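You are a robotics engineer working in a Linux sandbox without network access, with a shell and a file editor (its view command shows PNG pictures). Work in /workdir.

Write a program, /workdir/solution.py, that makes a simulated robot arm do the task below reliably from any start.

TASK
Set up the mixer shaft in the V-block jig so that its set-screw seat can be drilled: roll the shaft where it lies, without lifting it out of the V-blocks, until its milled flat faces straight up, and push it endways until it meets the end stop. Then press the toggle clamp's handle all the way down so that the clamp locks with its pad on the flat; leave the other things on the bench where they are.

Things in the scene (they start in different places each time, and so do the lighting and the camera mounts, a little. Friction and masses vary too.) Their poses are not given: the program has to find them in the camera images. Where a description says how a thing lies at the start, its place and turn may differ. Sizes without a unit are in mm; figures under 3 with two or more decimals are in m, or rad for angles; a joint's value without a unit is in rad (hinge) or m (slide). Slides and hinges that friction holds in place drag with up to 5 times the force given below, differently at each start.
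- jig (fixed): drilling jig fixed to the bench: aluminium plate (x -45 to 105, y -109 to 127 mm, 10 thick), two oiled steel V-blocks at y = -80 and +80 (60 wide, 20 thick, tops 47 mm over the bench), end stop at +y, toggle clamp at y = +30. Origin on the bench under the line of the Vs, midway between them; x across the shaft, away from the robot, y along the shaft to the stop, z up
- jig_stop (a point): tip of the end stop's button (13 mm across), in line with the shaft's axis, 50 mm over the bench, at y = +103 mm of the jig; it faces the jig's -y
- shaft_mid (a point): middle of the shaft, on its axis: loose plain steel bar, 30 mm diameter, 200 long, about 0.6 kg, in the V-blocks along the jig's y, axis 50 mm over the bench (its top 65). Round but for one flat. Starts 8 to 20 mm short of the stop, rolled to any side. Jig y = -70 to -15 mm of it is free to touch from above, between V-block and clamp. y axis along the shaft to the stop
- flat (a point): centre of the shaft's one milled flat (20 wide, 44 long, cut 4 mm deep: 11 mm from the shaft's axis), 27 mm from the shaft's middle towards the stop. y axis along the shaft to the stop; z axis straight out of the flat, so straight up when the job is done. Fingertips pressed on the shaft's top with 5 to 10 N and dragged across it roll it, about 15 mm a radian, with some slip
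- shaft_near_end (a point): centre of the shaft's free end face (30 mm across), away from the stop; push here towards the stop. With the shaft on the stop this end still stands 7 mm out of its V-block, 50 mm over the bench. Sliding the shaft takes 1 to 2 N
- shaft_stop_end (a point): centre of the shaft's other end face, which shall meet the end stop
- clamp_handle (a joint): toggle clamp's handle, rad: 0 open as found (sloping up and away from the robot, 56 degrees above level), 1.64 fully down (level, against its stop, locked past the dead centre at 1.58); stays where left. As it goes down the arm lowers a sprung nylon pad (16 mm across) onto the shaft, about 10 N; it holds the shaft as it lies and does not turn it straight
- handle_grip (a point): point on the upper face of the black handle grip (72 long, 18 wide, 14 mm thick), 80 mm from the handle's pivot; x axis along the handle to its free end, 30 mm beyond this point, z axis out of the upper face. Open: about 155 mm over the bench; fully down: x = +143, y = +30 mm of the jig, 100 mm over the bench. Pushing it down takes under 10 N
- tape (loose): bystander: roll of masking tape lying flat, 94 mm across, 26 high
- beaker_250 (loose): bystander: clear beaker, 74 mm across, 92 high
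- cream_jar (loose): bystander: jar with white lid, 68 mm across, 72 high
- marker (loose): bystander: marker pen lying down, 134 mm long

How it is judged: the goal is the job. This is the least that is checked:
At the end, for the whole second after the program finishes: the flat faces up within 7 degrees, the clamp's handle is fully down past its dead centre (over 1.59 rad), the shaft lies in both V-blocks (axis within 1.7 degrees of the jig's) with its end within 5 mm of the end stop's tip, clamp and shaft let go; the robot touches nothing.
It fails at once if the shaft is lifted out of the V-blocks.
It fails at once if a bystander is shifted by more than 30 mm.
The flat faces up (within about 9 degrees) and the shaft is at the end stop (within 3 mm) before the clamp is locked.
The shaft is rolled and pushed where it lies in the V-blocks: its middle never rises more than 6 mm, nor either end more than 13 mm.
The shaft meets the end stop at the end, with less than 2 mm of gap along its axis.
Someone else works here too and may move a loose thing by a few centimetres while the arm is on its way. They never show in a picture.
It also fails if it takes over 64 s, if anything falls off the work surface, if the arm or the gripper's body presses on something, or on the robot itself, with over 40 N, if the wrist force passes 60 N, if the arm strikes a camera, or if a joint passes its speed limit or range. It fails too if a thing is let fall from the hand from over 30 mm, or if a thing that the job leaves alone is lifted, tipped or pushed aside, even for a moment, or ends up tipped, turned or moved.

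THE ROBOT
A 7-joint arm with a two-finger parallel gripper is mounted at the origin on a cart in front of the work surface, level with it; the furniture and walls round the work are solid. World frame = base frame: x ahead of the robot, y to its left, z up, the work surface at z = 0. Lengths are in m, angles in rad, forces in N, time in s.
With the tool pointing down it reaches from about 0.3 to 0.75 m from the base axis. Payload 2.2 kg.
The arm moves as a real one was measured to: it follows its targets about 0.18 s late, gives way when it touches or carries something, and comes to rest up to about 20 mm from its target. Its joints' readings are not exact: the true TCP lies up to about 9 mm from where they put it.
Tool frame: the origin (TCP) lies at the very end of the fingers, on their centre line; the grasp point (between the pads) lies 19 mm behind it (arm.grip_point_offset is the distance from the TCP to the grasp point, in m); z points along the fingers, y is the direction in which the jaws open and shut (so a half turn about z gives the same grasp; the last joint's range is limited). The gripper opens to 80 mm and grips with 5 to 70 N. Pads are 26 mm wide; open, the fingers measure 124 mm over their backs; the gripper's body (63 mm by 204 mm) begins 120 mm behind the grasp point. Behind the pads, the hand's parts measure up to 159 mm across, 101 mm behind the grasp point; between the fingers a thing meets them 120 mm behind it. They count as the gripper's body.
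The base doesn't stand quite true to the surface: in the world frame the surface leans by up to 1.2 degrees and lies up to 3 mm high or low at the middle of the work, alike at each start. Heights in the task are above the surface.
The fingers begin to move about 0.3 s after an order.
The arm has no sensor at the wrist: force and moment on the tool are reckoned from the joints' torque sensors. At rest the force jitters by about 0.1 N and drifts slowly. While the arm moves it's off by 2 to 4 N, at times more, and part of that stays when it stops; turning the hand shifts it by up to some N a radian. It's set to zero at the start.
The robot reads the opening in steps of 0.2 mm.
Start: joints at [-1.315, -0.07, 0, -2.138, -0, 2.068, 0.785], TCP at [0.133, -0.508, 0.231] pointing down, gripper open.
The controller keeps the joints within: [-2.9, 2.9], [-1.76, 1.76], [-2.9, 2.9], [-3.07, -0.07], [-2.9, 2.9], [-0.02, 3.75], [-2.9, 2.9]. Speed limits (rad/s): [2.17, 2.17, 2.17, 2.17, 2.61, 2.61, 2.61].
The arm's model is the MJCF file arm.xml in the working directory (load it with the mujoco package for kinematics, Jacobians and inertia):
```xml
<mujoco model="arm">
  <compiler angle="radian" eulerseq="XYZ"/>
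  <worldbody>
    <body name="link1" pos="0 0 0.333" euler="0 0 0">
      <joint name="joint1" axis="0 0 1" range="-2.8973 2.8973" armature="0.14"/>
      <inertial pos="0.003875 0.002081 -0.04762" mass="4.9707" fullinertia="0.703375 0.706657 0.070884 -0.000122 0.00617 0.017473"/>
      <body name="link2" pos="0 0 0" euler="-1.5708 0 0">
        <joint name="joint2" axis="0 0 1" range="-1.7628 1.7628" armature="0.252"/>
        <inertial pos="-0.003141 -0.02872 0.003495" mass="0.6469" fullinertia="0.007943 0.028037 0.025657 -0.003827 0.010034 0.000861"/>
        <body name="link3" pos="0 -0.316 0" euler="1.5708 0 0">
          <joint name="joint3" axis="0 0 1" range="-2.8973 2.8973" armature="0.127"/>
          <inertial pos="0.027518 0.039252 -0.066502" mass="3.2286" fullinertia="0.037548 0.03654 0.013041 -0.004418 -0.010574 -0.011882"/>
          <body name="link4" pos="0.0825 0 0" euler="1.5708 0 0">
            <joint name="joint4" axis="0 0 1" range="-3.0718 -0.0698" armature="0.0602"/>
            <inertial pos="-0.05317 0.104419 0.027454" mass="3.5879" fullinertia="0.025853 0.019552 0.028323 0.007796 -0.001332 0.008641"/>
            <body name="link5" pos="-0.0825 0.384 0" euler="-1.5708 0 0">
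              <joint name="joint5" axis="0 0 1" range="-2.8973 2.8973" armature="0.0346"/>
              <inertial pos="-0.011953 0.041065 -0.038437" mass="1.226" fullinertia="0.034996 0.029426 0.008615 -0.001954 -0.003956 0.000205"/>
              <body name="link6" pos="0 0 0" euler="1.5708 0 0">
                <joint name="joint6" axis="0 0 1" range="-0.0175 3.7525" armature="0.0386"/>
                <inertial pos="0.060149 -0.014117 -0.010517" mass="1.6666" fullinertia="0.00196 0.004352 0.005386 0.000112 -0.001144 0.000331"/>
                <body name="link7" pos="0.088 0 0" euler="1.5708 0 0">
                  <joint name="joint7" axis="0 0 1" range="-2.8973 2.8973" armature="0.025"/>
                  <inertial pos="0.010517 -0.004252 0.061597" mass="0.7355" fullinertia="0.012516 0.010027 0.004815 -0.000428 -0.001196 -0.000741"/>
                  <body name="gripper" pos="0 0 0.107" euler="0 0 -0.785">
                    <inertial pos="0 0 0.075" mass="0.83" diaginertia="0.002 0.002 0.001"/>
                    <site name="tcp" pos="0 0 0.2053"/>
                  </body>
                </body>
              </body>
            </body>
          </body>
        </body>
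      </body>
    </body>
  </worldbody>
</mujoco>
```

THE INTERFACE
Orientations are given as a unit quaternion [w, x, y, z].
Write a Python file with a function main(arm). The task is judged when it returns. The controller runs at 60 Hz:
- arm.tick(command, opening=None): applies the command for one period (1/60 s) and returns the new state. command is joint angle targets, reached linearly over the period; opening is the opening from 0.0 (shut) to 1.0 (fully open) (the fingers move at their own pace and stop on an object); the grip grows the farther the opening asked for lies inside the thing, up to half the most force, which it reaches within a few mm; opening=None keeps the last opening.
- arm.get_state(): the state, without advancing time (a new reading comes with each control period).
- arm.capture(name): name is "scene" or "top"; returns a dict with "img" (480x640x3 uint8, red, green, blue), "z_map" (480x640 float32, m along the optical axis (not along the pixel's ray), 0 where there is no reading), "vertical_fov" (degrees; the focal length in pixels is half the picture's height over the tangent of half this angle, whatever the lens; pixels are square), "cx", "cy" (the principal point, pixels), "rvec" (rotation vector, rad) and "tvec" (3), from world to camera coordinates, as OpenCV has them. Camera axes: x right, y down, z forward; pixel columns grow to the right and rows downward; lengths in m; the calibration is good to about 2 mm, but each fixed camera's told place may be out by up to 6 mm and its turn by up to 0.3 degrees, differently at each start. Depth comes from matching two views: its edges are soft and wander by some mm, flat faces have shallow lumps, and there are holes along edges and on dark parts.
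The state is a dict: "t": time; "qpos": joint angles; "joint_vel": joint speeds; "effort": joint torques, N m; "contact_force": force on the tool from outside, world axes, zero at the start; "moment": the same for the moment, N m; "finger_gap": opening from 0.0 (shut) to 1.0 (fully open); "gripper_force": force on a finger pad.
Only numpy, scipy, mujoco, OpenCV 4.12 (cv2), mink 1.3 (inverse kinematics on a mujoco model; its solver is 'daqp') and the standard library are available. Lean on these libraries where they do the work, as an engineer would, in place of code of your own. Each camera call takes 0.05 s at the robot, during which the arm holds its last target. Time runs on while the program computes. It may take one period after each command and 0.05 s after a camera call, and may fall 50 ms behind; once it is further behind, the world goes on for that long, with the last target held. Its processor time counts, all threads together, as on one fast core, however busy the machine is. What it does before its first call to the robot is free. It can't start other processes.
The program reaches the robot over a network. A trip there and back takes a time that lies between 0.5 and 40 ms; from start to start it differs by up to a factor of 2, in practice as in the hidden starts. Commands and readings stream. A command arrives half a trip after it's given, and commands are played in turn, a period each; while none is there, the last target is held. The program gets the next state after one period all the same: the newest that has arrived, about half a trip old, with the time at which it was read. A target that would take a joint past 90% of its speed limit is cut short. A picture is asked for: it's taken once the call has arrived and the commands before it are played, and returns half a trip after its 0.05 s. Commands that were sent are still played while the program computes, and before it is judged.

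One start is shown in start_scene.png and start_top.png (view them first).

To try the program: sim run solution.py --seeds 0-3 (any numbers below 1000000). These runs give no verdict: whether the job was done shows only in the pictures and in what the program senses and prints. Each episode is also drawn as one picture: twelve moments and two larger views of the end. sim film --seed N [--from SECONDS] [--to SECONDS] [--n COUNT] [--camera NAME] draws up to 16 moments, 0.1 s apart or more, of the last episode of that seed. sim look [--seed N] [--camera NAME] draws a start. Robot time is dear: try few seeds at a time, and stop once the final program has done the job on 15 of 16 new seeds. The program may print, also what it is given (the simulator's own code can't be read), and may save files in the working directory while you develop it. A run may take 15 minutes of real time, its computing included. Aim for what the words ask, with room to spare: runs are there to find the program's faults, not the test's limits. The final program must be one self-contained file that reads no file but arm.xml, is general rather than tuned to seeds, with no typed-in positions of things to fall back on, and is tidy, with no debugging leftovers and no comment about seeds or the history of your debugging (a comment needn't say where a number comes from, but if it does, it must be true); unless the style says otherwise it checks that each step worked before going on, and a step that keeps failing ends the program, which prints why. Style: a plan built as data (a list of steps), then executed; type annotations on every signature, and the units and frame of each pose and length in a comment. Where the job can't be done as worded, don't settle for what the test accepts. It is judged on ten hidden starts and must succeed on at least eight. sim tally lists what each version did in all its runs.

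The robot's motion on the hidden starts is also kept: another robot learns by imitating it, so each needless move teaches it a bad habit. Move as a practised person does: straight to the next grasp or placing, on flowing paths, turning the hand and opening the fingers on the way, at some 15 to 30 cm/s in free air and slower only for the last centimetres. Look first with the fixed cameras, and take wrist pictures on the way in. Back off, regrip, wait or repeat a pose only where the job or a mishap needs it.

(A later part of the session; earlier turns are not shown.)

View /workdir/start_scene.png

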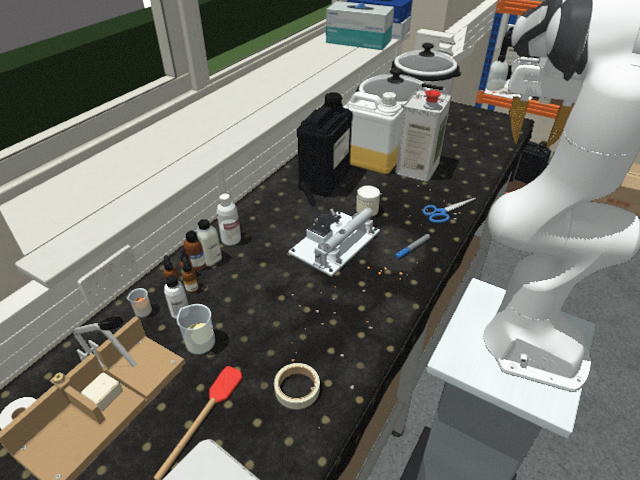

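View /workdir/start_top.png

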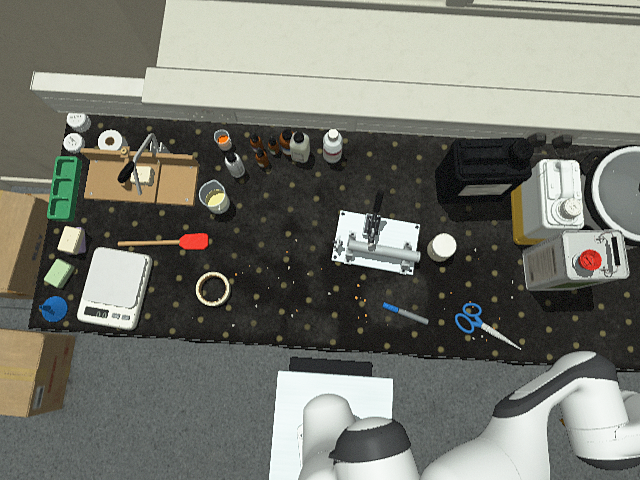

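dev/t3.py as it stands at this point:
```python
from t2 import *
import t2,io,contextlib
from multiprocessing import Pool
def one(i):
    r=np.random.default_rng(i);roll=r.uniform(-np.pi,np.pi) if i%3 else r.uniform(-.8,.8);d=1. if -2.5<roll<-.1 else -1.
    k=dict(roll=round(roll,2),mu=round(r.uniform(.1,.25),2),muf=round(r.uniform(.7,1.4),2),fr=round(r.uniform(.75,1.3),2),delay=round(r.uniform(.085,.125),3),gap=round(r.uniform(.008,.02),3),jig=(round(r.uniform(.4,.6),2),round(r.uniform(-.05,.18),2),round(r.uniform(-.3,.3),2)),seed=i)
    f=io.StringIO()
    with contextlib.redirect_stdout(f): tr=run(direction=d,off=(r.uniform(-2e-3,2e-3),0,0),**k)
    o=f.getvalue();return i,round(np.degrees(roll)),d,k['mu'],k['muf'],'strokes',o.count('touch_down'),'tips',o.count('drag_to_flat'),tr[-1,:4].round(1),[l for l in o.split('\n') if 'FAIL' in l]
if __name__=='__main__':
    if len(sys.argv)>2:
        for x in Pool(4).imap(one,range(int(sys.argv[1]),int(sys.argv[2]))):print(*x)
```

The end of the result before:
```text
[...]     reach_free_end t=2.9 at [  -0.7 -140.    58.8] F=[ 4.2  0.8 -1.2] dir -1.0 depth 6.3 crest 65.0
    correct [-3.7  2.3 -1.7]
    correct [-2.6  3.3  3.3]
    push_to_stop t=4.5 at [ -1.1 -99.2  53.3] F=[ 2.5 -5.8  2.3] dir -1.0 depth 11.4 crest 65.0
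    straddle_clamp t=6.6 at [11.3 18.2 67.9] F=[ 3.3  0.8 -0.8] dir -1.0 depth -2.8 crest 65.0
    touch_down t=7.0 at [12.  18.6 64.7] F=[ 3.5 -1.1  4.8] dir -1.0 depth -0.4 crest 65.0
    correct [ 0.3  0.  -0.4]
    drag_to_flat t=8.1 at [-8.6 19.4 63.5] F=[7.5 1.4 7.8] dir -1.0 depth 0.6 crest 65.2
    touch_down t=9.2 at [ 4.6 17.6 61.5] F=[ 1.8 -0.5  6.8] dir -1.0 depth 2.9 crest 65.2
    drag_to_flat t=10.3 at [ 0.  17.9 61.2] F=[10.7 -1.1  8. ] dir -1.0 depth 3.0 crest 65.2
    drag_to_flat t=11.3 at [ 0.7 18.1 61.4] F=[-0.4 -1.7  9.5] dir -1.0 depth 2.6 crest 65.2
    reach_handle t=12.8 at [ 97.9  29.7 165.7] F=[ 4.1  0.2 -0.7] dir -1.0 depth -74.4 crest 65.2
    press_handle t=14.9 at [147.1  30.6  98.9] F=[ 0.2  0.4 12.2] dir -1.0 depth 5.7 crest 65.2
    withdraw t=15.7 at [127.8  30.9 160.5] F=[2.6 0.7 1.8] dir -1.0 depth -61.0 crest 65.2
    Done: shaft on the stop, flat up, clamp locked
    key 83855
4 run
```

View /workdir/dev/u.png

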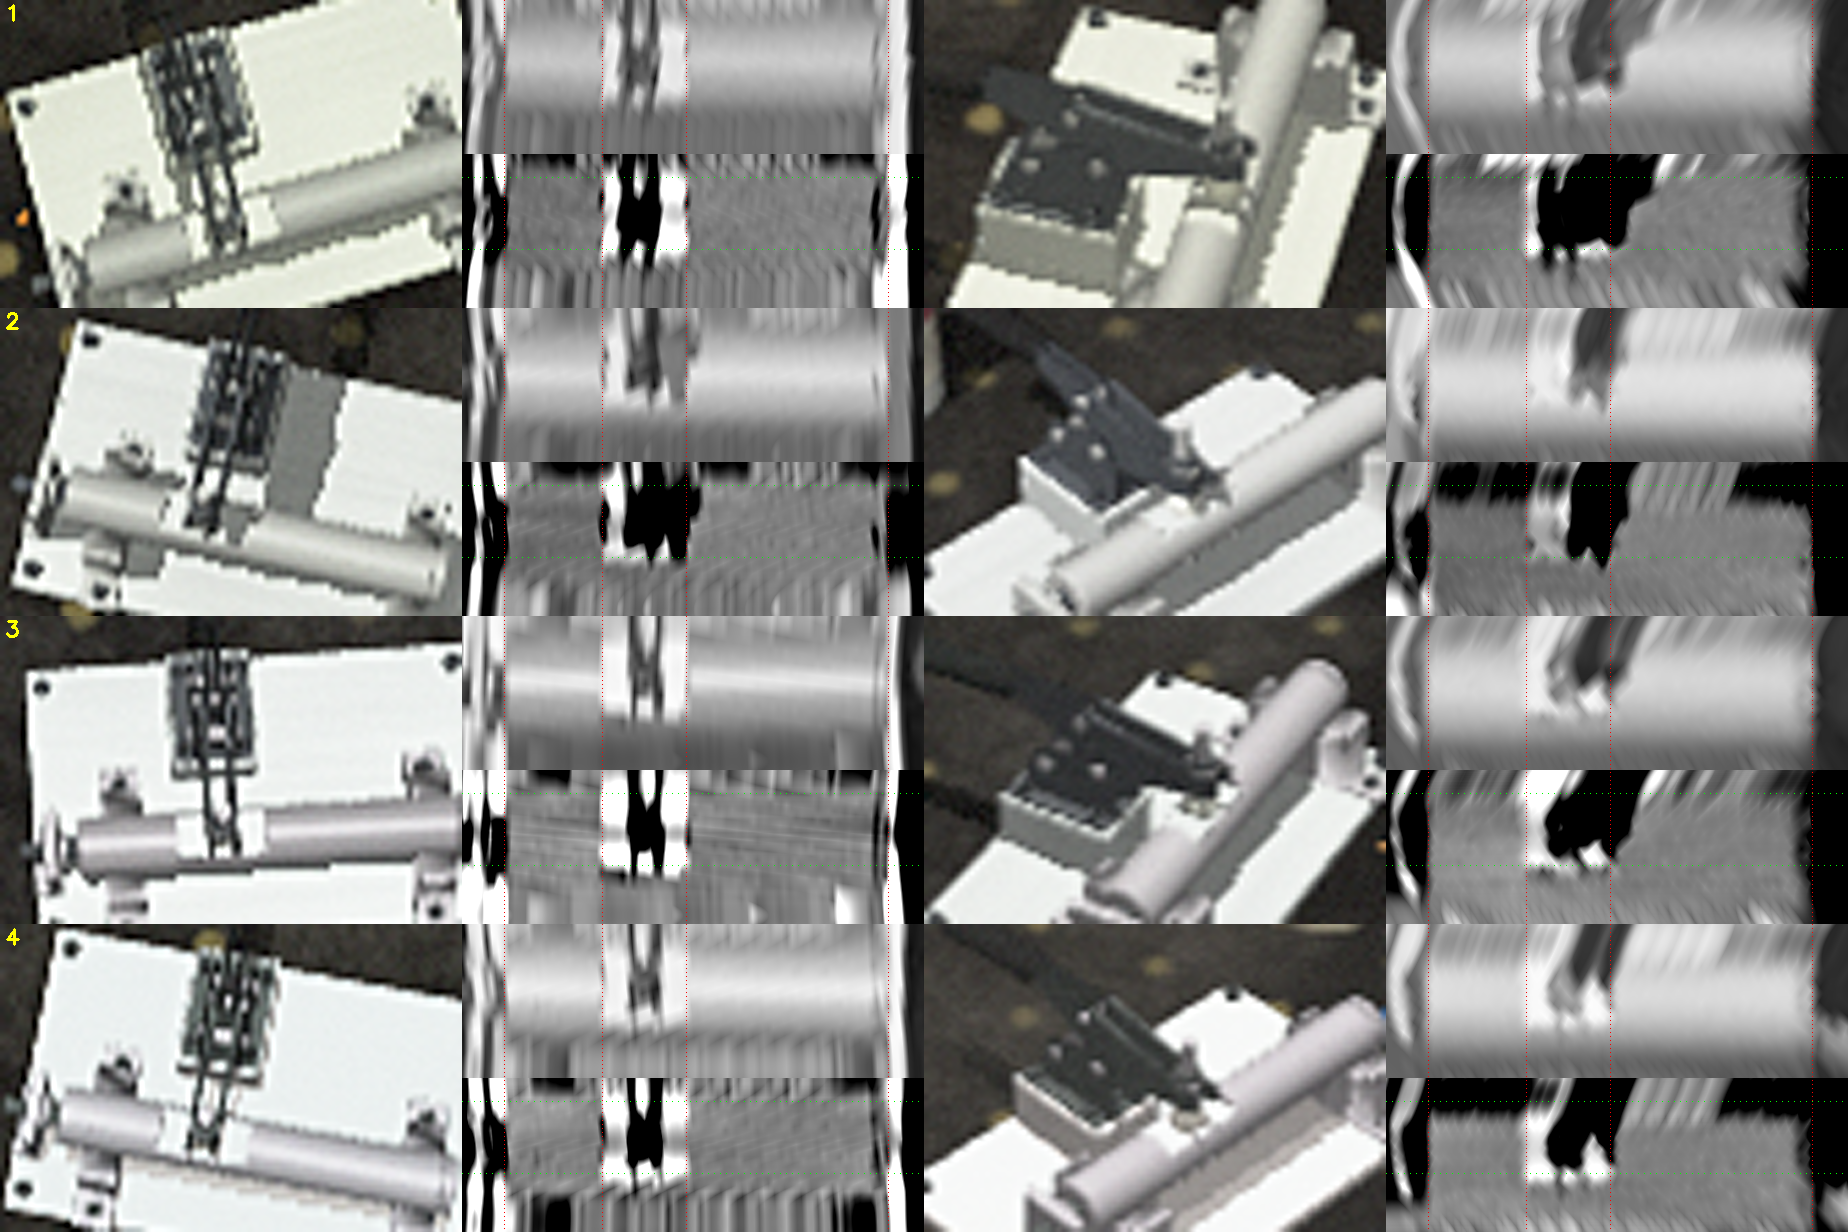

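```bash
cd /workdir; cat > dev/t4.py <<'E'
from t3 import *
import t3
def r2(**k):
    with contextlib.redirect_stdout(sys.__stdout__): return t2.run(draw=True,**k)
t3.run=r2
print(one(int(sys.argv[1])))
E
python dev/t4.py 27; python dev/t4.py 5
```

View /workdir/dev/p.png

```text
reach_free_end t=2.3 at [   1.4 -141.1   57.6] F=[-1.6  1.9  1.2] dir -1.0 depth 7.2 crest 65.0
correct [-1.5  2.5  2.5]
push_to_stop t=3.9 at [  0.7 -99.3  52.8] F=[-2.5 -4.8  2.8] dir -1.0 depth 11.9 crest 65.0
straddle_clamp t=6.0 at [11.1 18.8 67.4] F=[-2.4  1.3  1.3] dir -1.0 depth -2.6 crest 65.0
touch_down t=6.7 at [13.6 19.2 62.5] F=[-3.2  0.2  6.4] dir -1.0 depth 2.0 crest 65.0
correct [-1.2  0.   2. ]
drag_to_flat t=7.8 at [12.9 19.4 63.7] F=[ 8.7  1.3 11.8] dir 1.0 depth 0.3 crest 64.9
touch_down t=8.7 at [-13.1  16.6  67.3] F=[-4.7 -0.6  4.2] dir 1.0 depth -3.0 crest 64.9
drag_to_flat t=9.7 at [ 9.5 20.7 70. ] F=[-2.6 -0.5  2. ] dir 1.0 depth -1.9 crest 68.5
touch_down t=10.9 at [-11.5  17.4  67.2] F=[-2.8 -2.9  8.7] dir 1.0 depth 0.3 crest 68.5
drag_to_flat t=11.5 at [ 3.5 20.2 67.7] F=[-1.3  1.3 -0.7] dir 1.0 depth 0.9 crest 68.5
touch_down t=12.5 at [-4.3 17.3 67.3] F=[-3.5 -2.1  7.7] dir 1.0 depth 0.4 crest 68.5
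drag_to_flat t=13.1 at [ 8.8 19.8 68.4] F=[-2.2 -0.1  0.9] dir 1.0 depth 0.1 crest 68.6
touch_down t=14.3 at [-11.7  17.5  67.6] F=[-4.5 -2.8  7.3] dir 1.0 depth 0.2 crest 68.6
drag_to_flat t=15.3 at [ 8.8 20.8 68.6] F=[-1.6  0.6  1. ] dir 1.0 depth 0.0 crest 68.7
touch_down t=16.5 at [-11.9  17.3  67.6] F=[-4.8 -1.1  6.7] dir 1.0 depth 0.2 crest 68.7
drag_to_flat t=17.6 at [ 9.5 20.7 69.3] F=[-1.7  1.2  1.2] dir 1.0 depth -0.7 crest 68.7
roll the flat up: the flat did not come to rest under the fingertip; trying again
touch_down t=19.0 at [-0.1 -5.  68.9] F=[-3.4  0.1  5. ] dir 1.0 depth -0.7 crest 68.7
correct [ 3.3  0.  -5.3]
touch_down t=20.4 at [-3.4 17.5 62.6] F=[-5.3 -2.3  3.8] dir 1.0 depth 1.9 crest 65.0
drag_to_flat t=20.9 at [-0.6 18.4 63.2] F=[-8.6 -2.4  8.3] dir -1.0 depth 0.1 crest 64.4
touch_down t=22.6 at [17.8 18.9 58.1] F=[-0.9 -1.   7.7] dir -1.0 depth 6.0 crest 64.4
FAIL the finger missed the shaft
RESULT {'roll': 0.32, 'mu': 0.15, 'muf': 0.78, 'fr': 0.93, 'delay': 0.122, 'gap': 0.017, 'jig': (0.4, -0.0, -0.12), 'seed': 27} [22.6 43.6 -0.  -0.  -0. ] rise 0.0 F [11.2  7.6 14. ]
(27, 18, -1.0, 0.15, 0.78, 'strokes', 0, 'tips', 0, array([22.6, 43.6, -0. , -0. ]), [])
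reach_free_end t=2.2 at [  -0.4 -140.3   60.3] F=[-2.1 -0.4  0.6] dir -1.0 depth 4.7 crest 65.0
correct [-1.4  2.3  2.3]
push_to_stop t=4.2 at [  1.  -98.6  55.7] F=[-2.2 -7.   3.6] dir -1.0 depth 8.9 crest 65.0
straddle_clamp t=6.3 at [12.  17.7 69. ] F=[-2.9 -0.6  2.4] dir -1.0 depth -4.3 crest 65.0
touch_down t=6.7 at [12.  17.9 66.6] F=[-4.2 -1.2  7. ] dir -1.0 depth -2.2 crest 65.0
correct [ 1.3  0.  -2.2]
drag_to_flat t=7.9 at [-8.7 19.8 64.3] F=[ 3.5  0.3 11.1] dir -1.0 depth -0.0 crest 65.5
touch_down t=9.1 at [13.5 18.2 63. ] F=[-2.4 -0.5  5.1] dir -1.0 depth 2.0 crest 65.5
drag_to_flat t=9.6 at [13.2 18.4 61.8] F=[ 4.1 -2.5  7.2] dir -1.0 depth 3.0 crest 65.5
reach_handle t=11.2 at [ 98.2  29.4 165.8] F=[-2.7 -0.3  0.4] dir -1.0 depth -74.1 crest 65.5
RESULT {'roll': 1.92, 'mu': 0.22, 'muf': 1.06, 'fr': 0.91, 'delay': 0.087, 'gap': 0.013, 'jig': (0.48, -0.04, -0.27), 'seed': 5} [11.2 37.5  0.  -0.  -0. ] rise 0.0 F [ 6.9  9.9 15.8]
(5, 110, -1.0, 0.22, 1.06, 'strokes', 0, 'tips', 0, array([11.2, 37.5,  0. , -0. ]), [])
```

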